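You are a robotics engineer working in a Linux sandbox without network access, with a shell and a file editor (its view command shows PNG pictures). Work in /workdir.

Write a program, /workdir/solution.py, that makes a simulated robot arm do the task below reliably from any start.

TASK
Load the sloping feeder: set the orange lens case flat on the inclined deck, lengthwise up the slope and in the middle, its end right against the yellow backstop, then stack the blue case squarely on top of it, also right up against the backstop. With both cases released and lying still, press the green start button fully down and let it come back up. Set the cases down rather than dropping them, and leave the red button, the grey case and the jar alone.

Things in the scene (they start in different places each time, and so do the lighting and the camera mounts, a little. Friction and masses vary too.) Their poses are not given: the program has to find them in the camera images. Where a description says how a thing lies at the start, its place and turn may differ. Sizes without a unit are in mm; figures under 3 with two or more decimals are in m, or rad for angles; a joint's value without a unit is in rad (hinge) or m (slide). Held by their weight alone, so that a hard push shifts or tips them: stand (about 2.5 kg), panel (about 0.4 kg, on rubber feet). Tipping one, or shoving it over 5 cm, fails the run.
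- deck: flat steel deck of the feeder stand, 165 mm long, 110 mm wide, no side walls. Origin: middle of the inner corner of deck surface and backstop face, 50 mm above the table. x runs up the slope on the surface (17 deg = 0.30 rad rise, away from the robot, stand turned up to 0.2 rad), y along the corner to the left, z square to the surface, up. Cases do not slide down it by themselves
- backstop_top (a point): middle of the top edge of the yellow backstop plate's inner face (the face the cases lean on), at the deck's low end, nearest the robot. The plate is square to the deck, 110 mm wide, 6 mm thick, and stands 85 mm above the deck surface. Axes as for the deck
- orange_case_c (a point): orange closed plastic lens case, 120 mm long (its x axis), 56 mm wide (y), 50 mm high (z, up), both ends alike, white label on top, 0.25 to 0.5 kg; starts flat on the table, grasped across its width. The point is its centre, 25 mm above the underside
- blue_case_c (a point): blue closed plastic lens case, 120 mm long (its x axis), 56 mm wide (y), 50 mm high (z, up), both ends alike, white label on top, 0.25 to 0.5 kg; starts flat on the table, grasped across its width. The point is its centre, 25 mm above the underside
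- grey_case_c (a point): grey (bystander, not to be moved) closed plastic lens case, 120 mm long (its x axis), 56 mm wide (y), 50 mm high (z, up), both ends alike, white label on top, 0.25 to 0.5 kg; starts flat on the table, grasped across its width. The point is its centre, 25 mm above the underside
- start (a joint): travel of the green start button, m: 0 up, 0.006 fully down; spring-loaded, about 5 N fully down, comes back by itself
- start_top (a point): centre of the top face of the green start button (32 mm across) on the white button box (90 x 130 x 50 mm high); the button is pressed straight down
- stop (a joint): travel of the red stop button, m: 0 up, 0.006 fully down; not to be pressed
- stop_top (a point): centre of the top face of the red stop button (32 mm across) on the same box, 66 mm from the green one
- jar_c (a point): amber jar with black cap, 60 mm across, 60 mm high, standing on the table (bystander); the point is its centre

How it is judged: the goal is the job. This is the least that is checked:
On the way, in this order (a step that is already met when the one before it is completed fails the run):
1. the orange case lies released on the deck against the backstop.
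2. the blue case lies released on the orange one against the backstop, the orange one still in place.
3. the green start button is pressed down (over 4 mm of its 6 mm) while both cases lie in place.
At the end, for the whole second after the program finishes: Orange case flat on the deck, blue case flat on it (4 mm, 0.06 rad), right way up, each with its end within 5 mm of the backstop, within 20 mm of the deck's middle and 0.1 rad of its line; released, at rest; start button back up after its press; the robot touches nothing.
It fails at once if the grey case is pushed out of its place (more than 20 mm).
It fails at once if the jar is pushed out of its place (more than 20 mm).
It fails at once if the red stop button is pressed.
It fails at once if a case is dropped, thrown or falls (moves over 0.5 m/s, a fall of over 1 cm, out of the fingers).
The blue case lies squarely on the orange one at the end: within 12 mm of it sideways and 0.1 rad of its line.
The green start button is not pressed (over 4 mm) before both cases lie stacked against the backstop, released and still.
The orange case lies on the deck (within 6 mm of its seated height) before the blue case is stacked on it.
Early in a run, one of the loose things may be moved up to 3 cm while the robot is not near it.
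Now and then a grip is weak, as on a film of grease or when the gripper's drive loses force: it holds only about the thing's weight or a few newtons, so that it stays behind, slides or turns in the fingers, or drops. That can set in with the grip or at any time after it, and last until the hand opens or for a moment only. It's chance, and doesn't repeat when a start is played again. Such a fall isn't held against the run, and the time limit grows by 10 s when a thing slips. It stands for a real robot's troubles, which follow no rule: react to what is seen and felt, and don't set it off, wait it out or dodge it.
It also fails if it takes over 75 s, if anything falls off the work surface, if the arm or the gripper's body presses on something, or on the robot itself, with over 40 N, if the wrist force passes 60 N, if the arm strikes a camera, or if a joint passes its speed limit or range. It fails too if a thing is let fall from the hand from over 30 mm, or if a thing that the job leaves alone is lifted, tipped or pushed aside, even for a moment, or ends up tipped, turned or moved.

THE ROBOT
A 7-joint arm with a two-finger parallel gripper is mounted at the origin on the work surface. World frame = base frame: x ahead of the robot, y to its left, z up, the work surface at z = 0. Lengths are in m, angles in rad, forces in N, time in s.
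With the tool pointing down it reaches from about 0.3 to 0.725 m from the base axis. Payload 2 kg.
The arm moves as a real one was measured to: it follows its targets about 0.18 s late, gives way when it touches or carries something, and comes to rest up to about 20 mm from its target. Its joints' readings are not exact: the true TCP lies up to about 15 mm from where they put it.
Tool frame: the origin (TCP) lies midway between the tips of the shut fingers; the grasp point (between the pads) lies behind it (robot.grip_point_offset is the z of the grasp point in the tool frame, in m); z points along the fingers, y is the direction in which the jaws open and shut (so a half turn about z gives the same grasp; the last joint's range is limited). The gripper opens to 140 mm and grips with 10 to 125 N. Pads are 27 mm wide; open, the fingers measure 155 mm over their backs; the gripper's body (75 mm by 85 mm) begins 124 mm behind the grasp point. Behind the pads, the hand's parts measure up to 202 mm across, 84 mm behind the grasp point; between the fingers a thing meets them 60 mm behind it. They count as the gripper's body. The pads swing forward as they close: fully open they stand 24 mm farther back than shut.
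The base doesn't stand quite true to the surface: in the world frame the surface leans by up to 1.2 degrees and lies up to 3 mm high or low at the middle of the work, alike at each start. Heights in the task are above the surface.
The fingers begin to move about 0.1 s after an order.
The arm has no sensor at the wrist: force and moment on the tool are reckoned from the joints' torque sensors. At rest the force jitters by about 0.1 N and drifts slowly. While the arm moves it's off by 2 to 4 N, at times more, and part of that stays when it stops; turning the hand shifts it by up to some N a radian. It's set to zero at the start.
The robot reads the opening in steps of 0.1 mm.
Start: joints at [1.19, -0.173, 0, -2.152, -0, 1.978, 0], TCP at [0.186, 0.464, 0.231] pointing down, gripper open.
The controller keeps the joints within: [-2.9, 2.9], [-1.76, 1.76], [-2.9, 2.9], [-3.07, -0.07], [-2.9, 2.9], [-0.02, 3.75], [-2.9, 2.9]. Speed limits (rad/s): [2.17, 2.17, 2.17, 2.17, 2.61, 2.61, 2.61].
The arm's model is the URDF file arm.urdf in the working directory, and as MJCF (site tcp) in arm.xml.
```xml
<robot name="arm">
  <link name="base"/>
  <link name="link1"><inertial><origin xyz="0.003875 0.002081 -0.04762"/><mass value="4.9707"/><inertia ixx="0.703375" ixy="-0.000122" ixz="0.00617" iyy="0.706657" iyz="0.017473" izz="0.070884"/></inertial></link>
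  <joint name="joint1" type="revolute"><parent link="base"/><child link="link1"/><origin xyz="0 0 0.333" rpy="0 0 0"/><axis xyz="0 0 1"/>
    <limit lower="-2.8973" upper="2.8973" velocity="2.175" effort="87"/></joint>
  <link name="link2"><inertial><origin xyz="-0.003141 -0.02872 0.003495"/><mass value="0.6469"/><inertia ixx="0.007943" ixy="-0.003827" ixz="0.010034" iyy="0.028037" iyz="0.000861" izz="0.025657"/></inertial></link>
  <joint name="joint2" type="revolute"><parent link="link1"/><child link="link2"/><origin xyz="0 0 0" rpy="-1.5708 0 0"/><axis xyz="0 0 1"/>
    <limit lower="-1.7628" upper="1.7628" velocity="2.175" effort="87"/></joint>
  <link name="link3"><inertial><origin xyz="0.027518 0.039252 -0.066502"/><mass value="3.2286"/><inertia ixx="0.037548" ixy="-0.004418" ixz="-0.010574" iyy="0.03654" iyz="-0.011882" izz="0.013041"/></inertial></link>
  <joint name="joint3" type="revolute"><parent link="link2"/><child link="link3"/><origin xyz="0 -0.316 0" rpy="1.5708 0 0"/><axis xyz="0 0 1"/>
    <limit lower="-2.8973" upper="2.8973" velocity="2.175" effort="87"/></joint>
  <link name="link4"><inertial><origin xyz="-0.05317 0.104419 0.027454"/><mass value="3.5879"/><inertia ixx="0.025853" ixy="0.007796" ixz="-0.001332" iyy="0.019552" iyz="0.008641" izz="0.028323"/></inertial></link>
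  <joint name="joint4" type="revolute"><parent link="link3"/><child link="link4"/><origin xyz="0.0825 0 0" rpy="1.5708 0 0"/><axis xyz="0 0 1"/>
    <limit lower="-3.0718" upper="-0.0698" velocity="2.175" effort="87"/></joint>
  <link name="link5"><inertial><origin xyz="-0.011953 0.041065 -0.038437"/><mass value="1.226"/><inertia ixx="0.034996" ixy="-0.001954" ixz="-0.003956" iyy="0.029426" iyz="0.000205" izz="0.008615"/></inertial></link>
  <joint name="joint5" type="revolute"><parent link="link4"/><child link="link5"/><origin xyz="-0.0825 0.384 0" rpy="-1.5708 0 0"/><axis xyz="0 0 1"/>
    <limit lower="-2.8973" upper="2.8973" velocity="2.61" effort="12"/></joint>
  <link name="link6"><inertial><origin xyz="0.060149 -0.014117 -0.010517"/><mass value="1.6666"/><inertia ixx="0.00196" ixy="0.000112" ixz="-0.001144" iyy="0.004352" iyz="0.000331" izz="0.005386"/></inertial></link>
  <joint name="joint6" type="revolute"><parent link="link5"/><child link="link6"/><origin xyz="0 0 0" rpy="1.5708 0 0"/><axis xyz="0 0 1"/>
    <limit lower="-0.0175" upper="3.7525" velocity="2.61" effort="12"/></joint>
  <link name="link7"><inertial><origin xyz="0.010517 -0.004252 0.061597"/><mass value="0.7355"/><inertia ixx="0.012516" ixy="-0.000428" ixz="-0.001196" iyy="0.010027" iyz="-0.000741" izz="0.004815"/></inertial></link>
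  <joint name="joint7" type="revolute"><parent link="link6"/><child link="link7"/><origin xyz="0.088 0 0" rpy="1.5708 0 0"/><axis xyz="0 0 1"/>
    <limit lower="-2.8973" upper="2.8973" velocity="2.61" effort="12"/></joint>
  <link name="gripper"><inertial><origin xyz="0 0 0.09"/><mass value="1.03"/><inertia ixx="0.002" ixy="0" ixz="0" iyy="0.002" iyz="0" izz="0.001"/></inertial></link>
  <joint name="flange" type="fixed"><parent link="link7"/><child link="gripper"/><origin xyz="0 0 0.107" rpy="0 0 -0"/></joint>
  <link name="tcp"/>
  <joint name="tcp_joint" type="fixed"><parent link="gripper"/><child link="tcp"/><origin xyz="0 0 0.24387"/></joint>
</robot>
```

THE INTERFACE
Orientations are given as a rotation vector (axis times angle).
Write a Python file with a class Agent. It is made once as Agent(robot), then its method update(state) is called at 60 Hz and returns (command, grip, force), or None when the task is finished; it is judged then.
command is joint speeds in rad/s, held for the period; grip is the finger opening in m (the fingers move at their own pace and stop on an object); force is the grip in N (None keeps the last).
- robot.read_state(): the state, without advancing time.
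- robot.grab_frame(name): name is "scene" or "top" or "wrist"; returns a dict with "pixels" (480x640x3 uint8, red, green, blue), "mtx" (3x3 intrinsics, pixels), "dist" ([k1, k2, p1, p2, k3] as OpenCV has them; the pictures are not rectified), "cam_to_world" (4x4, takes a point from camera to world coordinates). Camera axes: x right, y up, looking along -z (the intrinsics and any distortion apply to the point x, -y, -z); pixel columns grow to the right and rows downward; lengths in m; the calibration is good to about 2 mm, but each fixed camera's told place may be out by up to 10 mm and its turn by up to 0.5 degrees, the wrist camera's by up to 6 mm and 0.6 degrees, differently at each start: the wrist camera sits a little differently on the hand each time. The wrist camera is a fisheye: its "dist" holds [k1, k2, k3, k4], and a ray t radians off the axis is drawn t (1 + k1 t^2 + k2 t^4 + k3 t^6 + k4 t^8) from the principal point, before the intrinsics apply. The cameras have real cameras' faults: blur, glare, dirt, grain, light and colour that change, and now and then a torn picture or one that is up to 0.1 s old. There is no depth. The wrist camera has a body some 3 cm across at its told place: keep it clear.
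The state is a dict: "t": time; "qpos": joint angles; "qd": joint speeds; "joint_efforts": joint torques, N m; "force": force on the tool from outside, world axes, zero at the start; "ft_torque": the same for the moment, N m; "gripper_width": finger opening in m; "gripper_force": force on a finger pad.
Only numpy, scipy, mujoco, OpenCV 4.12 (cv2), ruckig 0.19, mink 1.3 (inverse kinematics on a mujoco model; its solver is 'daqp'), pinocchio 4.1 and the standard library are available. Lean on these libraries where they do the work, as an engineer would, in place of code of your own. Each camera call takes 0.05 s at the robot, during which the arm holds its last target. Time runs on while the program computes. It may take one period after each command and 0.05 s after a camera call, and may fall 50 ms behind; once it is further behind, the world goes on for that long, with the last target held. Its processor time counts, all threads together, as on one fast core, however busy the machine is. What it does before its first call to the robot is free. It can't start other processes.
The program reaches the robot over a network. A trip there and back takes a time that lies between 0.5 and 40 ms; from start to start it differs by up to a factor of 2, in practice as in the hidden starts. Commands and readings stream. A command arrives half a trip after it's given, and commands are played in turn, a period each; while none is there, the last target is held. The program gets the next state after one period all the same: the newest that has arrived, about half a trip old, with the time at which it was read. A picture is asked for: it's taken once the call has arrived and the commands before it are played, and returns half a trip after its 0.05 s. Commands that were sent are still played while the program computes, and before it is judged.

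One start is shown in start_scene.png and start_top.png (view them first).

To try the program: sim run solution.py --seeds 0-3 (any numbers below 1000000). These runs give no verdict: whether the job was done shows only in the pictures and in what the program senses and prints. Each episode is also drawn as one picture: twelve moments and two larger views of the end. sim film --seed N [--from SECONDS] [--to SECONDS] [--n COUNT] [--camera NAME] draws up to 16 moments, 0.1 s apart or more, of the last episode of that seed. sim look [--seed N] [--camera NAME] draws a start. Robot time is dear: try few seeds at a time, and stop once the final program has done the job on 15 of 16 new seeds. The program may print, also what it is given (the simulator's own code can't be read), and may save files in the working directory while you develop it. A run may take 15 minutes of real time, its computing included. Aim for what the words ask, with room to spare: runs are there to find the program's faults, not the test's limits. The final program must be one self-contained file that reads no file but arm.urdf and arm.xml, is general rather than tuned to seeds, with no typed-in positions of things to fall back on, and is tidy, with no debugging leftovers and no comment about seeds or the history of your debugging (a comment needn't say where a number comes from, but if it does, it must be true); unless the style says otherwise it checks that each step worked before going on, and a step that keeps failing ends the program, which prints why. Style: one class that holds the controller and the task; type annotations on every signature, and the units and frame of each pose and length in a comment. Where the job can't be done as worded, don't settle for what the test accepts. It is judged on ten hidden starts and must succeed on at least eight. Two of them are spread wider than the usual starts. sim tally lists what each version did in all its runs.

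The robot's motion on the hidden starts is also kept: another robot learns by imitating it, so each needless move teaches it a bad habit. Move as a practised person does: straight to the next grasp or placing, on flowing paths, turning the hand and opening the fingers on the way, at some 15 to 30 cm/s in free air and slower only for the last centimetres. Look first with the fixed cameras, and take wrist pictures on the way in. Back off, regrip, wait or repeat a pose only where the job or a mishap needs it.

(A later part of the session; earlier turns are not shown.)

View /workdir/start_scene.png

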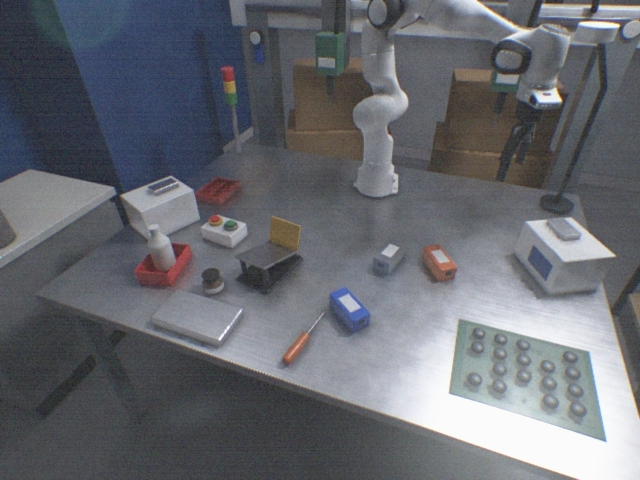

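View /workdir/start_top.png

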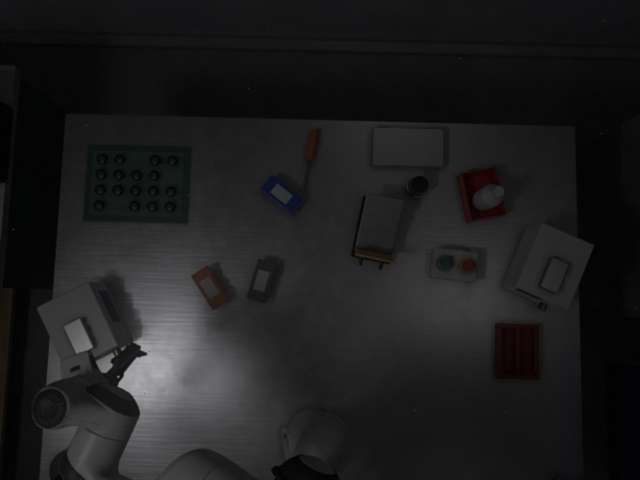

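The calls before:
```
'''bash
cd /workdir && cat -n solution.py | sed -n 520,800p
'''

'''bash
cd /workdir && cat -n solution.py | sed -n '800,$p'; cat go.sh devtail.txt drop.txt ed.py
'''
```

```text
   520	            if np.linalg.norm((path - self.things[colour][:3, 3])[:, :2], axis=1).min() < 0.13:
   521	                top = max(top, self.top_of(colour))
   522	        if self.held:
   523	            top -= min(transform(pose((0, 0, 0), *end_pose[3:]) @ self.in_hand, CASE_SHAPE)[:, 2].min()
   524	                       for end_pose in (start, end))
   525	        return top + CLEARANCE
   526	
   527	    def travel(self, aim: Callable[[], Array], watch: Callable[[float], Step], ready: Callable[[], bool],
   528	               give_up: Callable[[], bool] = lambda: False, gate: float = 0.01) -> Step:
   529	        """Rises, crosses and, once ready, comes down to hand coordinates (m and rad, world frame)
   530	        in one arc; whether it got there. On the way, watch is given the level distance left (m)
   531	        and may sharpen the aim. The hand is lined up before it is lower than gate (m) above the
   532	        aim. A bump or the loss of a held case ends the move."""
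   533	        origin, crossing = self.reference(), False
   534	        watched = moving = self.state["t"]
   535	        deadline = watched + 7.0
   536	        while self.state["t"] < deadline and not self.lost_case() and not give_up():
   537	            now, goal = self.reference(), aim()
   538	            distance = np.linalg.norm((goal - now)[:2])
   539	            landing = ready() and distance < 0.04 and np.abs(goal - now)[3:].max() < 0.2
   540	            ahead = now + (goal - now) * min(1.0, 0.08 / (distance + 1e-6))
   541	            crossing |= landing or (now[2] + 0.2 * self.plan.current_velocity[2]
   542	                                    > self.safe_height(now, ahead) - CLEARANCE)
   543	            target = goal.copy() if crossing else origin.copy()
   544	            if landing or distance > 0.04 or np.abs(goal - now)[3:].max() > 0.2:
   545	                moving = self.state["t"]
   546	            elif self.state["t"] > moving + 1.5:  # still not seen well: glare or dirt may be in the way
   547	                target[:2] += 0.03 * np.array([np.cos(2 * self.state["t"]), np.sin(2 * self.state["t"])])
   548	            if landing:
   549	                target[2] = goal[2] + gate * np.clip((distance - 0.005) / 0.005, 0.0, 1.0)
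   550	            else:
   551	                target[2] = max(goal[2] + 0.03, self.safe_height(now, goal))
   552	            self.move_to(target, slant=not landing and target[2] < now[2] - 0.002)
   553	            if landing and np.linalg.norm(self.hand()[:3, 3] - goal[:3]) < 0.004:
   554	                return True
   555	            if landing and self.force()[2] - np.median(self.forces, axis=0)[2] > BUMP:
   556	                self.move_to(coordinates(self.hand()) + (0, 0, 0.04, 0, 0, 0))
   557	                self.bumps += self.held is None
   558	                yield from self.wait(0.5)
   559	                return False
   560	            if self.shortfall() > 0.02:
   561	                raise RuntimeError("the arm cannot reach where the hand must go")
   562	            if self.state["t"] > watched + (0.10 if distance < 0.06 and not landing else 0.18) and not (landing and now[2] < goal[2] + 0.004):
   563	                yield from watch(distance)
   564	                watched = self.state["t"]
   565	            yield
   566	        self.glide(np.zeros(3))
   567	        return False
   568	
   569	    # ------------------------------------------------------------ looking
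   570	    def look(self, camera: str) -> Step:
   571	        """Takes a picture. The arm's target stands still meanwhile, so it is sent ahead first."""
   572	        self.lead = 0.025
   573	        yield
   574	        self.lead = 0.0
   575	        frame = self.robot.grab_frame(camera)
   576	        self.state = self.robot.read_state()
   577	        return make_view(frame)
   578	
   579	    def resting_poses(self, colour: str, place: Array) -> list[Array]:
   580	        """Ways a thing may stand at a place (m, world frame) at the start."""
   581	        if colour == "yellow":
   582	            return [pose((place[0] + 0.015, place[1], DECK_HEIGHT), yaw, -SLOPE) for yaw in np.linspace(-0.4, 0.4, 5)]
   583	        if colour == "green":
   584	            return [pose(place)]
   585	        return [pose(place, yaw) for yaw in np.arange(12) * np.pi / 12]
   586	
   587	    def survey(self) -> Step:
   588	        """Finds the cases, the feeder and the start button with the fixed cameras."""
   589	        heights = {"orange": CASE[2] / 2, "blue": CASE[2] / 2, "yellow": DECK_HEIGHT + 0.04, "green": BUTTON_HEIGHT}
   590	        for _ in range(ATTEMPTS):
   591	            views = [(yield from self.look("top")), (yield from self.look("scene"))]
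   592	            for colour in [colour for colour in heights if colour not in self.things]:
   593	                places: list[Array] = []
   594	                for place in itertools.chain(*(candidates(view, colour, heights[colour]) for view in views)):
   595	                    if all(np.linalg.norm(place - other) > 0.025 for other in places):
   596	                        places.append(place)
   597	                found = [[match(view, colour, self.resting_poses(colour, place), 0.035) for view in views] for place in places]
   598	                best = max(found, key=lambda pair: sum(max(score, 0.5) ** 3 for score, _ in pair), default=[])
   599	                fits = [fit(view, colour, guess, LEVEL, (0.02, 0.02, 0, 0, 0, 0.2 * (colour != "green")))
   600	                        for view, (score, guess) in zip(views, best) if score > 0.7]
   601	                if fits:
   602	                    self.things[colour] = max(fits, key=lambda result: result[0])[1]
   603	                    self.things[colour][:3, 3] = np.mean([thing[:3, 3] for _, thing in fits], axis=0)
   604	            if len(self.things) == len(heights):
   605	                self.overview = views[0]
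   606	                self.mount = np.linalg.inv(self.hand()) @ (yield from self.look("wrist"))["pose"]
   607	                return
   608	        raise RuntimeError(f"cannot find: {', '.join(colour for colour in heights if colour not in self.things)}")
   609	
   610	    def sharpen(self, view: View, colour: str) -> None:
   611	        """Updates a thing's pose from a wrist picture, if it is seen well there."""
   612	        known, sightings = self.things[colour], self.sightings[colour]
   613	        turns = (0.0,) if sightings or colour == "green" else (0.0, -0.2, 0.2)
   614	        guesses = [pose(known[:3, 3], turn) @ pose(-known[:3, 3]) @ known for turn in turns]
   615	        score, guess = match(view, colour, guesses, 0.06)
   616	        tilt = 0.1 if colour in CASES and np.abs(known[2, :3]).max() < np.cos(0.1) else 0.0
   617	        # Height comes from apparent size, unless it is known better or there is little to measure.
   618	        rise = 0.0 if colour == "green" or (colour == "yellow" and self.loaded) or known[2, 2] < 0.7 else 0.01
   619	        quality, seen = fit(view, colour, guess, LEVEL, (0.02, 0.02, rise, tilt, tilt, 0.2 * (colour != "green")))
   620	        if colour in CASES and known[2, 2] < 0.7 and quality > 0.35:  # fallen over: is the face right?
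   621	            marks = [markings(view, colour, seen @ pose((0, 0, 0), roll=k * np.pi / 2)) for k in range(4)]
   622	            best = 1 + int(np.argmax(marks[1:]))
   623	            if marks[best] > max(marks[0], 0.0) + 0.25 or label_evidence(view, colour, seen) < -0.25:
   624	                self.things[colour] = known @ pose((0, 0, 0), roll=best * np.pi / 2)
   625	                return
   626	        if score > 0.5 and quality > 0.45 and abs(seen[2, 3] - known[2, 3]) < 0.03:
   627	            sightings[:] = sightings[-2:] + [seen[:3, 3].copy()]
   628	            if len(sightings) == 3:
   629	                seen[2, 3] = np.median(sightings, axis=0)[2]
   630	            self.things[colour] = seen
   631	
   632	    def sure_of(self, colour: str) -> bool:
   633	        """Whether the last two wrist pictures agree on where a thing is, so that it also lies still."""
   634	        sightings = self.sightings[colour]
   635	        return len(sightings) > 1 and np.linalg.norm((sightings[-1] - sightings[-2])[:2]) < 0.006
   636	
   637	    def check_grip(self, view: View) -> None:
   638	        """Updates the held case's pose in the hand from a wrist picture, if it is seen well there."""
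   639	        hand = view["pose"] @ np.linalg.inv(self.mount)
   640	        labelled = len(visible_parts(view, self.held, hand @ self.in_hand)) > 1  # without it, tilt does not show
   641	        spread = (0.01, 0.005, 0.01, 0, 0.1 * labelled, 0)
   642	        quality, seen = fit(view, self.held, hand @ self.in_hand, hand, spread)
   643	        if quality < 0.6 and labelled:
   644	            guesses = [hand @ pose((0, 0, -sunk), 0.0, turn) @ self.in_hand
   645	                       for sunk in (0.0, 0.015) for turn in (-0.5, -0.25, 0.0, 0.25, 0.5)]
   646	            retry = fit(view, self.held, match(view, self.held, guesses, 0.02)[1], hand, spread)
   647	            quality, seen = max((quality, seen), retry, key=lambda result: result[0])
   648	        if quality > 0.5:
   649	            self.in_hand = np.linalg.inv(hand) @ seen
   650	            if self.slip()[1] < 0.09:  # within the fit's doubt: square it up about the top face
   651	                top, square = np.array([0.0, 0.0, CASE[2] / 2]), self.as_grasped[:3, :3]
   652	                self.in_hand[:3, 3] += self.in_hand[:3, :3] @ square.T @ top - top
   653	                self.in_hand[:3, :3] = square
   654	
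   655	    def slip(self) -> tuple[float, float]:
   656	        """How far the held case has slid (m) and turned (rad) in the fingers."""
   657	        change = np.linalg.inv(self.as_grasped) @ self.in_hand
   658	        return float(np.linalg.norm(change[:3, 3])), float(Rotation.from_matrix(change[:3, :3]).magnitude())
   659	
   660	    def lost_case(self) -> bool:
   661	        """Whether the fingers have closed on nothing where they should hold a case."""
   662	        return self.held is not None and self.state["gripper_width"] < self.span - 0.010
   663	
   664	    def inspect(self, colour: str) -> Step:
   665	        """A case's pose (m, deck frame) as a wrist picture shows it against the backstop; None if unseen."""
   666	        view = yield from self.look("wrist")
   667	        deck, last = self.things["yellow"], coordinates(np.linalg.inv(self.things["yellow"]) @ self.things[colour])
   668	        quality, case = fit(view, colour, match(view, colour, [deck @ pose(last[:3], last[3])], 0.03)[1],
   669	                            deck, (0.01, 0.01, 0.005, 0, 0, 0.1))
   670	        backstop_quality, backstop = fit(view, "yellow", deck, deck, (0.005, 0, 0, 0, 0, 0))
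   671	        return np.linalg.inv(backstop if backstop_quality > 0.4 else deck) @ case if quality > 0.5 else None
   672	
   673	    def fallen_poses(self, view: View, colour: str) -> list[list[Array]]:
   674	        """Groups of poses (world frame) in which a loose case could explain a blob of its colour:
   675	        one group for each bed and each face it may lie on."""
   676	        quarter = np.pi / 2
   677	        faces = [pose((0, 0, CASE[2 - k % 2] / 2), 0.0, 0.0, k * quarter) for k in range(4)]
   678	        faces += [pose((0, 0, CASE[0] / 2), 0.0, quarter, k * quarter) for k in range(4)]
   679	        beds = [pose((*place[:2], self.table)) for place in candidates(view, colour, self.table + CASE[2] / 2)]
   680	        for layer in range(1 + len(set(self.loaded) - {colour})):
   681	            bed = self.things["yellow"] @ pose((0.07, 0.0, layer * CASE[2]))
   682	            for place in candidates(view, colour, bed[2, 3] + CASE[2] / 2):
   683	                x, y, _ = transform(np.linalg.inv(bed), place)
   684	                if np.hypot(x, y) < 0.10:
   685	                    beds.append(bed @ pose((x, y, 0.0)))
   686	        return [[bed @ pose((0, 0, 0), yaw) @ face for yaw in np.arange(0.0, np.pi if k < 4 else quarter, np.pi / 12)]
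   687	                for bed in beds if np.linalg.norm(bed[:2, 3] - self.reference()[:2]) < 0.35
   688	                for k, face in enumerate(faces)]
   689	
   690	    def find_again(self, colour: str) -> Step:
   691	        """Lets go, and finds where and on which face a case lies that has got away."""
   692	        self.held, self.touching = None, False
   693	        self.opening = max(self.opening, min(self.span + 2 * FINGER_ROOM, FULL_OPENING))
   694	        yield from self.wait(0.4, lambda: self.state["gripper_width"] > self.opening - 0.01)
   695	        spread, wrist = (0.02, 0.02, 0.0015, 0.05, 0.05, 0.2), (yield from self.look("wrist"))
   696	        quality, case = fit(wrist, colour, match(wrist, colour, [self.things[colour]], 0.035)[1], LEVEL, spread)
   697	        if quality > 0.7 and label_evidence(wrist, colour, case) > 0.3:  # it has stayed where it lay
   698	            self.things[colour], self.sightings[colour] = levelled(case), [case[:3, 3].copy()]
   699	            return
   700	        self.descent = CAREFUL_SPEED  # it may lie close to something
   701	        for attempt in range(ATTEMPTS):
   702	            wrist, scene = (yield from self.look("wrist")), (yield from self.look("scene"))
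   703	            for view, other in [(wrist, scene), (scene, wrist)][:1 + (attempt > 0)]:
   704	                matches = sorted((match(view, colour, poses, 0.03) for poses in self.fallen_poses(view, colour)),
   705	                                 key=lambda result: -result[0])
   706	                ranked = []
   707	                for score, guess in [result for result in matches[:8] if result[0] > 0.6]:
   708	                    quality, case = fit(view, colour, guess, LEVEL, spread)
   709	                    elsewhere = label_evidence(other, colour, match(other, colour, [case], 0.03)[1])
   710	                    if quality > 0.65:
   711	                        ranked.append((score + 0.5 * quality + markings(view, colour, case) + 0.3 * elsewhere, case))
   712	                if ranked:
   713	                    self.things[colour] = levelled(max(ranked, key=lambda result: result[0])[1])
   714	                    self.sightings[colour] = [self.things[colour][:3, 3].copy()] * (view is wrist)
   715	                    return
   716	            now = self.reference()  # the hand may hide it: draw up and back for a wider view
   717	            inward = np.clip(np.hypot(*now[:2]) - 0.40, 0.0, 0.06) / np.hypot(*now[:2])
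   718	            self.move_to(np.r_[now[:2] * (1.0 - inward * (attempt > 0)), max(now[2], self.table + 0.27), now[3], 0, 0])
   719	            yield from self.wait(1.0)
   720	        raise RuntimeError(f"the {colour} case got away and is not to be seen")
   721	
   722	    def free_place(self) -> Array:
   723	        """A bare place on the table (m, world frame) with room to tilt the hand."""
   724	        places = np.array([(reach * np.cos(bearing), reach * np.sin(bearing), self.table)
   725	                           for reach in np.linspace(0.45, 0.60, 4) for bearing in np.linspace(-0.8, 0.8, 23)])
   726	        for thing in (self.things["yellow"] @ pose((0.06, 0, 0)), self.things["green"]):
   727	            places = places[np.linalg.norm(places[:, :2] - thing[:2, 3], axis=1) > 0.28]
   728	        return places[np.argmin(clutter(self.overview, places, 0.11) + 0.1 * clutter(self.overview, places, 0.20))]
   729	
   730	    # ------------------------------------------------------------ handling a case
   731	    def cramped(self, hand: Array, span: float) -> bool:
   732	        """Whether the open hand would meet the feeder at a grasp (world frame) of span (m)."""
   733	        finger, knuckle = span / 2 + FINGER_ROOM + 0.010, 0.055 + 0.3 * (span + 2 * FINGER_ROOM)  # m, half-widths
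   734	        outer = np.array([(x, side * y, z) for x in (-0.016, 0.016) for side in (-1, -0.7, 0.7, 1)
   735	                          for y, z in ((finger, 0.0), (finger + 0.010, 0.06), (knuckle, 0.10))])
   736	        x, y, z = transform(np.linalg.inv(self.things["yellow"]) @ hand, outer).T
   737	        height = np.where(x < 0.003, BACKSTOP[2], CASE[2] * len(self.loaded) * (np.abs(y) < CASE[1] / 2 + 0.005))
   738	        return bool(np.any((np.abs(y) < BACKSTOP[1] / 2 + 0.004) & (x > -0.035) & (x < 0.17) & (z < height)))
   739	
   740	    def grasp_from_above(self, colour: str, next_yaw: float, by_ends: bool = False) -> tuple[Array, float]:
   741	        """The hand's pose (m, case's frame) and the span (m) of a grasp across a case or by its
   742	        ends, whichever way round turns least on the way there and on to a hand yaw (rad)."""
   743	        case = self.things[colour]
   744	        bearing, across = np.arctan2(case[1, 3], case[0, 3]), by_ends * np.pi / 2
   745	        frame, size = lying(case, np.clip((self.reference()[3] + next_yaw) / 2, bearing - 1.0, bearing + 1.0) - across)
   746	        depth = GRASP_DEPTH + 0.010 * by_ends  # wide pads stand farther back
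   747	        return np.linalg.inv(case) @ frame @ pose((0, 0, size[2] / 2 - depth), across), size[0 if by_ends else 1]
   748	
   749	    def rename_axes(self, turn: Array) -> None:
   750	        """Changes which of the held case's faces is which, by a turn in its own frame."""
   751	        self.things[self.held], self.in_hand, self.as_grasped = (
   752	            matrix @ turn for matrix in (self.things[self.held], self.in_hand, self.as_grasped))
   753	
   754	    def pick(self, colour: str, hold: Array, span: float) -> Step:
   755	        """Grasps a case that is span (m) wide between the pads, with the hand at the pose hold
   756	        (m, case's frame); whether it is in the fingers. If not, its pose is brought up to date."""
   757	        self.span, opening = span, min(span + 2 * FINGER_ROOM, FULL_OPENING)
   758	        label_side = self.things[colour][:3, 2].copy()
   759	
   760	        def misjudged() -> bool:
   761	            return self.things[colour][:3, 2] @ label_side < 0.5
   762	
   763	        def aim() -> Array:
   764	            """The grasp, shifted so that the fingers come down along a tilted case's sides."""
   765	            goal, up = coordinates(self.things[colour] @ hold), lying(self.things[colour], 0.0)[0][:2, 2]
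   766	            goal[:2] += up * np.clip(self.reference()[2] - goal[2] - 0.02, 0.0, 0.05)
   767	            return goal
   768	
   769	        def watch(distance: float) -> Step:
   770	            astride = self.hand()[2, 3] < self.top_of(colour)
   771	            if opening > self.opening or not astride:
   772	                self.opening = opening
   773	            if distance < 0.20 and not (astride and self.sure_of(colour)):
   774	                self.sharpen((yield from self.look("wrist")), colour)
   775	
   776	        def ready() -> bool:
   777	            return self.sure_of(colour) and abs(self.state["gripper_width"] - opening) < 0.008
   778	
   779	        arrived = yield from self.travel(aim, watch, ready, misjudged, GRASP_DEPTH + 0.008)
   780	        self.descent = RISE_SPEED if arrived else CAREFUL_SPEED
   781	        if arrived:
   782	            self.opening = 0.0
   783	            yield from self.wait(0.5, lambda: self.state["gripper_force"] > 0.5 * GRIP_FORCE)
   784	        if not arrived or abs(self.state["gripper_width"] - span) > 0.009:
   785	            if not misjudged():
   786	                yield from self.find_again(colour)
   787	            return False
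   788	        self.held, self.in_hand, self.bumps = colour, np.linalg.inv(hold), 0
   789	        self.in_hand[:3, 3] = transform(np.linalg.inv(self.hand()), self.things[colour][:3, 3]) * (1, 0, 1)
   790	        self.as_grasped = self.in_hand.copy()
   791	        view = yield from self.look("wrist")
   792	        # The opening tells the case's width from its height, and so on which face it lies.
   793	        if span < CASE[0] - 0.01 and (self.state["gripper_width"] > 0.0505) != (span > 0.053):
   794	            turns = [pose((0, 0, 0), roll=roll) for roll in (np.pi / 2, -np.pi / 2)]
   795	            self.rename_axes(min(turns, key=lambda turn: (self.things[colour] @ turn)[2, 2]))
   796	            self.span = CASE[1] + CASE[2] - span
   797	        self.check_grip(view)
   798	        self.as_grasped = self.in_hand.copy()
   799	        return True
   800
```

```text
   800	
   801	    def feel_down(self, bed: Array, backstop: bool) -> Step:
   802	        """Lowers the held case by touch until its centre is about at a pose (world frame, z up from
   803	        the bed), first against the backstop and then down along it if there is one; whether its
   804	        bed was felt."""
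   805	        axes, begun, bias = bed[:3, :3], self.state["t"], self.force(4)
   806	        against, down = not backstop, False
   807	        while self.state["t"] < begun + 3.0 and not self.lost_case():
   808	            if self.state["t"] < begun + 0.15:
   809	                bias = self.force(6)
   810	            push, _, load = (self.force() - bias) @ axes  # N
   811	            gap, _, lift = transform(np.linalg.inv(bed), (self.hand() @ self.in_hand)[:3, 3])  # m
   812	            held_back = (self.hand()[:3, 3] - self.reference()[:3]) @ axes[:, 0]  # m
   813	            self.touching |= max(push, load) > 2.0
   814	            against |= (push > 1.5 + max(load, 0.0) and held_back > 0.0055) or gap < -OVERTRAVEL
   815	            down = load > 5.5
   816	            if against and (down or lift < -OVERTRAVEL):
   817	                break
   818	            inward = np.clip(0.012 * (3.5 + max(load, 0.0) * (not against) - push), -0.02, 0.03)
   819	            downward = 0.035 if against else np.clip(min(3.0 * (lift - 0.008), 0.01 * (2.0 - load)), -0.01, 0.02)
   820	            self.glide(-axes @ (inward * (backstop and gap > -OVERTRAVEL), 0.0, downward))
   821	            yield
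   822	        self.glide(np.zeros(3))
   823	        if not (against and down):  # a weak grip gives way before the bed is felt: see if it is there
   824	            self.check_grip((yield from self.look("wrist")))
   825	            down = abs(transform(np.linalg.inv(bed), (self.hand() @ self.in_hand)[:3, 3])[2]) < 0.005
   826	        return down and not self.lost_case()
   827	
   828	    def release(self) -> Step:
   829	        """Opens the fingers and eases off the contact."""
   830	        case = self.hand() @ self.in_hand
   831	        self.things[self.held], self.sightings[self.held] = case, [case[:3, 3].copy()]
   832	        self.opening, self.held = min(self.span + 2 * FINGER_ROOM, FULL_OPENING), None
   833	        self.move_to(coordinates(self.hand()))
   834	        opened = yield from self.wait(1.0, lambda: self.state["gripper_width"] > self.span + 0.004)
   835	        self.touching = False
   836	        if not opened:
   837	            raise RuntimeError("the fingers do not open")
   838	
   839	    def set_down(self, case: Array) -> Step:
   840	        """Sets the held case down at a pose (world frame) and lets go, or finds it if it gets away."""
   841	        colour, bed = self.held, lying(case, 0.0)[0]
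   842	
   843	        def watch(distance: float) -> Step:
   844	            if distance < 0.15:
   845	                self.check_grip((yield from self.look("wrist")))
   846	
   847	        def aim() -> Array:
   848	            return coordinates(pose((0, 0, 0.018)) @ case @ np.linalg.inv(self.in_hand))
   849	
   850	        for _ in range(ATTEMPTS):
   851	            self.touching = False
   852	            miss = np.linalg.inv(case) @ self.hand() @ self.in_hand
   853	            near = np.linalg.norm(miss[:3, 3]) < 0.025 and np.trace(miss[:3, :3]) > 2.9
   854	            if (near or (yield from self.travel(aim, watch, lambda: True))) and (yield from self.feel_down(bed, False)):
   855	                return (yield from self.release())
   856	            if self.lost_case():
   857	                return (yield from self.find_again(colour))
   858	            case = pose((0, 0, -0.005)) @ case
   859	            bed = lying(case, 0.0)[0]
   860	        raise RuntimeError(f"cannot set the {colour} case down")
   861	
   862	    def roll_axis(self, colour: str) -> Array:
   863	        """The level axis (world axes) about which a quarter turn brings a case's label upwards."""
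   864	        case = self.things[colour]
   865	        axis = case[:3, 1 if abs(case[2, 0]) > 0.7 else 0] * (1, 1, 0)
   866	        return axis * np.sign(axis @ np.cross(case[:3, 2], (0, 0, 1)) + 1e-9) / np.linalg.norm(axis)
   867	
   868	    def askew(self, colour: str, place: Array) -> float:
   869	        """The turn about z (rad) that points a case's roll axis from the base at a place (m, world frame)."""
   870	        axis = self.roll_axis(colour)
   871	        return wrap(np.arctan2(place[1], place[0]) - np.arctan2(axis[1], axis[0]))
   872	
   873	    def fetch(self, colour: str) -> Step:
   874	        """Carries a fallen case to a free place, by its ends if there is no room at its sides."""
   875	        place = self.free_place()
   876	        bearing = np.arctan2(place[1], place[0])
   877	        hold, span = self.grasp_from_above(colour, bearing)
   878	        if self.cramped(self.things[colour] @ hold, span) or self.bumps in (2, 3):
   879	            hold, span = self.grasp_from_above(colour, bearing, by_ends=True)
   880	        if (yield from self.pick(colour, hold, span)):
   881	            yaw = bearing + wrap(self.reference()[3] + self.askew(colour, place) - bearing)
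   882	            case = pose((0, 0, 0), yaw) @ self.as_grasped
   883	            case[:3, 3] = place + (0, 0, lying(case, 0.0)[1][2] / 2)
   884	            yield from self.set_down(case)
   885	
   886	    def turn_over(self, colour: str) -> Step:
   887	        """Gives a case a quarter turn: grasps it with the hand tilted one way, and sets it down
   888	        with the hand tilted the other."""
   889	        case, axis = self.things[colour], self.roll_axis(colour)
   890	        yaw = np.arctan2(axis[1], axis[0]) + np.pi / 2
   891	        bearing = np.arctan2(case[1, 3], case[0, 3])
   892	        yaw = bearing + np.copysign(np.pi / 2, self.reference()[3] - bearing) + wrap(yaw - bearing - np.pi / 2)
   893	        tilt = np.pi / 4 * np.sign(axis[:2] @ (-np.sin(yaw), np.cos(yaw)))
   894	        span, beyond = (CASE[1], 0.005) if abs(case[2, 0]) > 0.7 else (CASE[0], 0.018)  # m; TCP past the centre
   895	        hold = np.linalg.inv(case) @ pose(case[:3, 3], yaw, -tilt) @ pose((0, 0, -beyond))
   896	        if (yield from self.pick(colour, hold, span)):
   897	            turned = pose((0, 0, 0), yaw, tilt) @ self.as_grasped
   898	            turned[:3, 3] = self.things[colour][:3, 3] + (0, 0, (lying(turned, 0.0)[1][2] - lying(case, 0.0)[1][2]) / 2)
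   899	            yield from self.set_down(turned)
   900	            if self.things[colour][2, 2] > 0.7:  # see that the label is on top
   901	                self.move_to(self.reference() + (0, 0, 0.04, 0, 0, 0))
   902	                yield from self.find_again(colour)
   903	
   904	    # ------------------------------------------------------------ the task
   905	    def seat(self, colour: str) -> Array:
   906	        """Where a case belongs (m, deck frame): in the middle, or squarely on the first case."""
   907	        if colour == CASES[0]:
   908	            return pose((CASE[0] / 2, 0.0, CASE[2] / 2))
   909	        below = coordinates(self.loaded[CASES[0]])
   910	        return pose((CASE[0] / 2, below[1], 1.5 * CASE[2]), below[3])
   911	
   912	    def confirm(self, colour: str, slack: float = 1.0) -> Step:
   913	        """Looks whether a case lies where it belongs, and keeps the record of it; None if it is
   914	        not seen. Slack widens the limits for a look from afar."""
   915	        verdict = None
   916	        for _ in range(3):
   917	            case = yield from self.inspect(colour)
   918	            if case is not None:
   919	                self.things[colour] = self.things["yellow"] @ case
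   920	                gap, sideways, height, yaw = coordinates(np.linalg.inv(self.seat(colour)) @ case)[:4]
   921	                verdict = bool(np.all(np.abs([max(gap, 0.0), sideways, height, yaw]) < slack * SEATED))
   922	            if verdict:
   923	                self.loaded[colour] = case
   924	                break
   925	        return verdict
   926	
   927	    def place(self, colour: str) -> Step:
   928	        """Carries the held case to the feeder, sets it down against the backstop and lets go;
   929	        whether it got that far. A case that slips early or turns far is not carried on."""
   930	        start = self.reference()
   931	
   932	        def bed() -> Array:
   933	            return self.things["yellow"] @ self.seat(colour)
   934	
   935	        def aim() -> Array:
   936	            return coordinates(bed() @ pose(HOVER) @ np.linalg.inv(self.in_hand))
   937	
   938	        def early() -> bool:
   939	            return np.linalg.norm((self.reference() - start)[:2]) < 0.2 * np.linalg.norm(bed()[:2, 3] - start[:2])
   940	
   941	        def watch(distance: float) -> Step:
   942	            if distance < 0.15 or early():
   943	                view = yield from self.look("wrist")
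   944	                self.check_grip(view)
   945	                if distance < 0.15:
   946	                    self.sharpen(view, "yellow")
   947	
   948	        def slipping() -> bool:
   949	            slid, turned = self.slip()
   950	            weak = self.state["gripper_force"] < 0.4 * GRIP_FORCE
   951	            return turned > 0.4 or (early() and (weak or slid > 0.010 or turned > 0.15))
   952	
   953	        for _ in range(ATTEMPTS):
   954	            self.sightings["yellow"], self.touching = self.sightings["yellow"][-1:], False
   955	            arrived = yield from self.travel(aim, watch, lambda: self.sure_of("yellow"), slipping)
   956	            if arrived and (yield from self.feel_down(bed(), True)):
   957	                lift = transform(np.linalg.inv(bed()), (self.hand() @ self.in_hand)[:3, 3])[2]
   958	                self.things["yellow"] = self.things["yellow"] @ pose((0, 0, np.clip(lift, -0.006, 0.006)))
   959	                yield from self.release()
   960	                return True
   961	            if self.lost_case() or slipping():
   962	                break
   963	        return False
   964	
   965	    def load(self, colour: str) -> Step:
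   966	        """One try at getting an upright case from where it lies to its place on the feeder."""
   967	        if not (yield from self.pick(colour, *self.grasp_from_above(colour, coordinates(self.things["yellow"])[3]))):
   968	            return
   969	        underside = self.things[colour][2, 3] - CASE[2] / 2
   970	        if not self.loaded and abs(underside - self.table) < 0.025:
   971	            self.table, self.things["yellow"][2, 3] = underside, underside + DECK_HEIGHT
   972	        if self.in_hand[0, 0] < 0:  # both ends are alike
   973	            self.rename_axes(pose((0, 0, 0), np.pi))
   974	        if self.in_hand[2, 2] > 0.7 and (yield from self.place(colour)):
   975	            self.move_to(self.reference() + (0, 0, 0.05, 0, 0, 0))
   976	            verdict = yield from self.confirm(colour)
   977	            if verdict is None:  # not seen, but felt into place
   978	                self.loaded[colour] = self.seat(colour)
   979	            elif not verdict:
   980	                yield from self.find_again(colour)
   981	        elif not self.lost_case():
   982	            yield from self.set_down(self.things[colour])
   983	        else:
   984	            yield from self.find_again(colour)
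   985	            fell_beside = self.things[colour][2, 3] < self.table + DECK_HEIGHT
   986	            over_first = np.linalg.norm(self.reference()[:2] - self.things[CASES[0]][:2, 3]) < 0.08
   987	            if self.loaded and fell_beside and over_first and (yield from self.confirm(CASES[0], 2.0)) is False:
   988	                self.loaded.clear()  # the fall has knocked the first case out of place
   989	
   990	    def press(self) -> Step:
   991	        """Presses the start button and comes off it; whether it was felt to go down and come back."""
   992	        self.sightings["green"], yaw = [], self.reference()[3]
   993	        self.things["green"][2, 3] = self.things["yellow"][2, 3] - DECK_HEIGHT + BUTTON_HEIGHT
   994	
   995	        def aim() -> Array:
   996	            return np.r_[self.things["green"][:3, 3] + (0, 0, 0.016), yaw, 0, 0]
   997	
   998	        def watch(distance: float) -> Step:
   999	            if self.hand()[2, 3] > self.top_of(CASES[1]):
  1000	                self.opening = 0.0
  1001	            if distance < 0.15:
  1002	                self.sharpen((yield from self.look("wrist")), "green")
  1003	
  1004	        if not (yield from self.travel(aim, watch, lambda: self.sure_of("green") and self.state["gripper_width"] < 0.01)):
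  1005	            return False
  1006	        self.glide(np.array([0.0, 0.0, -0.035]))
  1007	        yield from self.wait(0.15)
  1008	        bias, self.touching = self.force(6), True
  1009	        touches: list[float] = []  # m, world z of the TCP while the pads bear on the button
  1010	
  1011	        def feel(done: bool) -> bool:
  1012	            if self.state["gripper_force"] > 0.3:
  1013	                touches.append(self.hand()[2, 3])
  1014	            return done
  1015	
  1016	        top = self.things["green"][2, 3]
  1017	        yield from self.wait(2.5, lambda: feel((self.force(5) - bias)[2] > 9.0 or self.hand()[2, 3] < top - 0.025))
  1018	        self.move_to(np.r_[self.reference()[:2], top + 0.05, yaw, 0, 0])
  1019	        yield from self.wait(2.0, lambda: feel(self.hand()[2, 3] > top + 0.045))
  1020	        self.touching = False
  1021	        return bool(touches) and touches[0] - min(touches) > 0.0042 and touches[-1] - min(touches) > 0.003
  1022	
  1023	    def next_step(self, colour: str) -> Callable[[str], Step]:
  1024	        """What a case that is not yet in place needs next."""
  1025	        case = self.things[colour]
  1026	        if case[2, 2] > 0.7:
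  1027	            hold, span = self.grasp_from_above(colour, 0.0)
  1028	            return self.fetch if self.bumps >= 2 or self.cramped(case @ hold, span) else self.load
  1029	        place = self.free_place()
  1030	        has_room = np.linalg.norm(case[:2, 3] - place[:2]) < 0.04 and abs(self.askew(colour, place)) < 0.3
  1031	        return self.turn_over if has_room else self.fetch
  1032	
  1033	    def run(self) -> Step:
  1034	        """The whole job."""
  1035	        yield from self.survey()
  1036	        tries: Counter[tuple[str, str]] = Counter()
  1037	        while len(self.loaded) < len(CASES):
  1038	            colour = CASES[len(self.loaded)]
  1039	            step = self.next_step(colour)
  1040	            tries[colour, step.__name__] += 1
  1041	            if tries[colour, step.__name__] > ATTEMPTS:
  1042	                raise RuntimeError(f"the step '{step.__name__}' keeps failing with the {colour} case")
  1043	            yield from step(colour)
  1044	        for _ in range(ATTEMPTS):
  1045	            if (yield from self.press()):
  1046	                return
  1047	        raise RuntimeError(f"the start button was not felt to go down and come back in {ATTEMPTS} tries")
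cd /workdir; cat solution.py devtail.txt $2 > dev.py; sim run dev.py --seeds $1 | grep -v "printed:" | sed 's/(forces smoothed.*limit)//'

import pickle, time, os
_Base = Agent
_fit = fit
_LOG = {'s': [], 'f': [], 'fit': []}
def fit(view, colour, guess, axes, spread):
    r = _fit(view, colour, guess, axes, spread)
    _LOG['fit'].append((len(_LOG['f']) - 1, colour, guess, r[0], r[1], spread)); return r
class _R:
    def __init__(s, r): s.r = r; s.grip_point_offset = r.grip_point_offset
    def read_state(s): return s.r.read_state()
    def grab_frame(s, n):
        f = s.r.grab_frame(n); _LOG['f'].append((n, f, s.r.read_state())); return f
class Agent(_Base):
    def __init__(s, robot): super().__init__(_R(robot))
    def update(s, st):
        c = time.process_time()
        r = super().update(st)
        _LOG['s'].append(dict(st=s.state, ref=s.reference(), hand=s.hand(), cmd=None if r is None else r[0], op=s.opening, touch=s.touching, cpu=time.process_time() - c, qr=s.trail[0], held=s.held, inhand=s.in_hand.copy(), things={k: v.copy() for k, v in s.things.items()}))
        if r is None:
            _LOG['mount'] = s.mount
            for n in ('scene', 'top'): s.robot.grab_frame(n)
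            name = f'/workdir/data/r_{time.time():.3f}.pkl'; print(name)
            _LOG['f'] = [(n, dict(f, pixels=cv2.imencode('.jpg', f['pixels'], [1, 97, cv2.IMWRITE_JPEG_SAMPLING_FACTOR, cv2.IMWRITE_JPEG_SAMPLING_FACTOR_444])[1]), x) for n, f, x in _LOG['f']]
            pickle.dump(_LOG, open(name, 'wb'))
        return r
def _wrap(name):
    f = getattr(_Base, name)
    def g(s, *a, **k):
        t = s.state['t']; r = yield from f(s, *a, **k)
        x = coordinates(r).round(4) if isinstance(r, np.ndarray) else r
        if name == 'feel_down': x = (r, coordinates(np.linalg.inv(a[0]) @ s.hand() @ s.in_hand).round(4), np.round(s.slip(), 3))
        if name == 'find_again': x = (s.things[a[0]][:3, 3].round(3), s.things[a[0]][2, :3].round(2))
        if name not in ('pick', 'place') or not r: print(f"{t:.1f}-{s.state['t']:.1f} {name} {[b for b in a if isinstance(b, str)]} {x}")
        return r
    g.__name__ = name; setattr(Agent, name, g)
np.set_printoptions(suppress=True, linewidth=200)
for _n in ('pick', 'place', 'feel_down', 'inspect', 'find_again', 'set_down', 'turn_over', 'fetch', 'press'): _wrap(_n)
_A2 = Agent
class Agent(_A2):
    def update(s, st):
        r = super().update(st)
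        if r is None: return r
        if not hasattr(s, 'plan_drop'):
            s.rng = np.random.default_rng(); s.plan_drop = {c: s.rng.uniform(.3, .7) for c in CASES}; s.t_open = -9
        if s.held in s.plan_drop:
            a = s.things[s.held][:2, 3]; b = (s.things['yellow'] @ pose((.06, 0, .05)))[:2, 3]
            fr = 1.03 - np.linalg.norm(s.hand()[:2, 3] - b) / np.linalg.norm(a - b)
            if fr > s.plan_drop[s.held]:
                print(f"forced drop {s.held} t={st['t']:.1f} frac={fr:.2f} z={s.hand()[2,3]:.3f}"); del s.plan_drop[s.held]; s.t_open = st['t']
        return (r[0], .062, r[2]) if st['t'] < s.t_open + .25 else r
class Ed:
    def __init__(s): s.s=open('solution.py').read()
    def rep(s,a,b):
        assert s.s.count(a)==1,(s.s.count(a),a)
        s.s=s.s.replace(a,b)
    def between(s,a,b,new):
        i=s.s.index(a);j=s.s.index(b,i+1) if b else len(s.s);s.s=s.s[:i]+new+s.s[j:]
    def save(s): open('solution.py','w').write(s.s)
```

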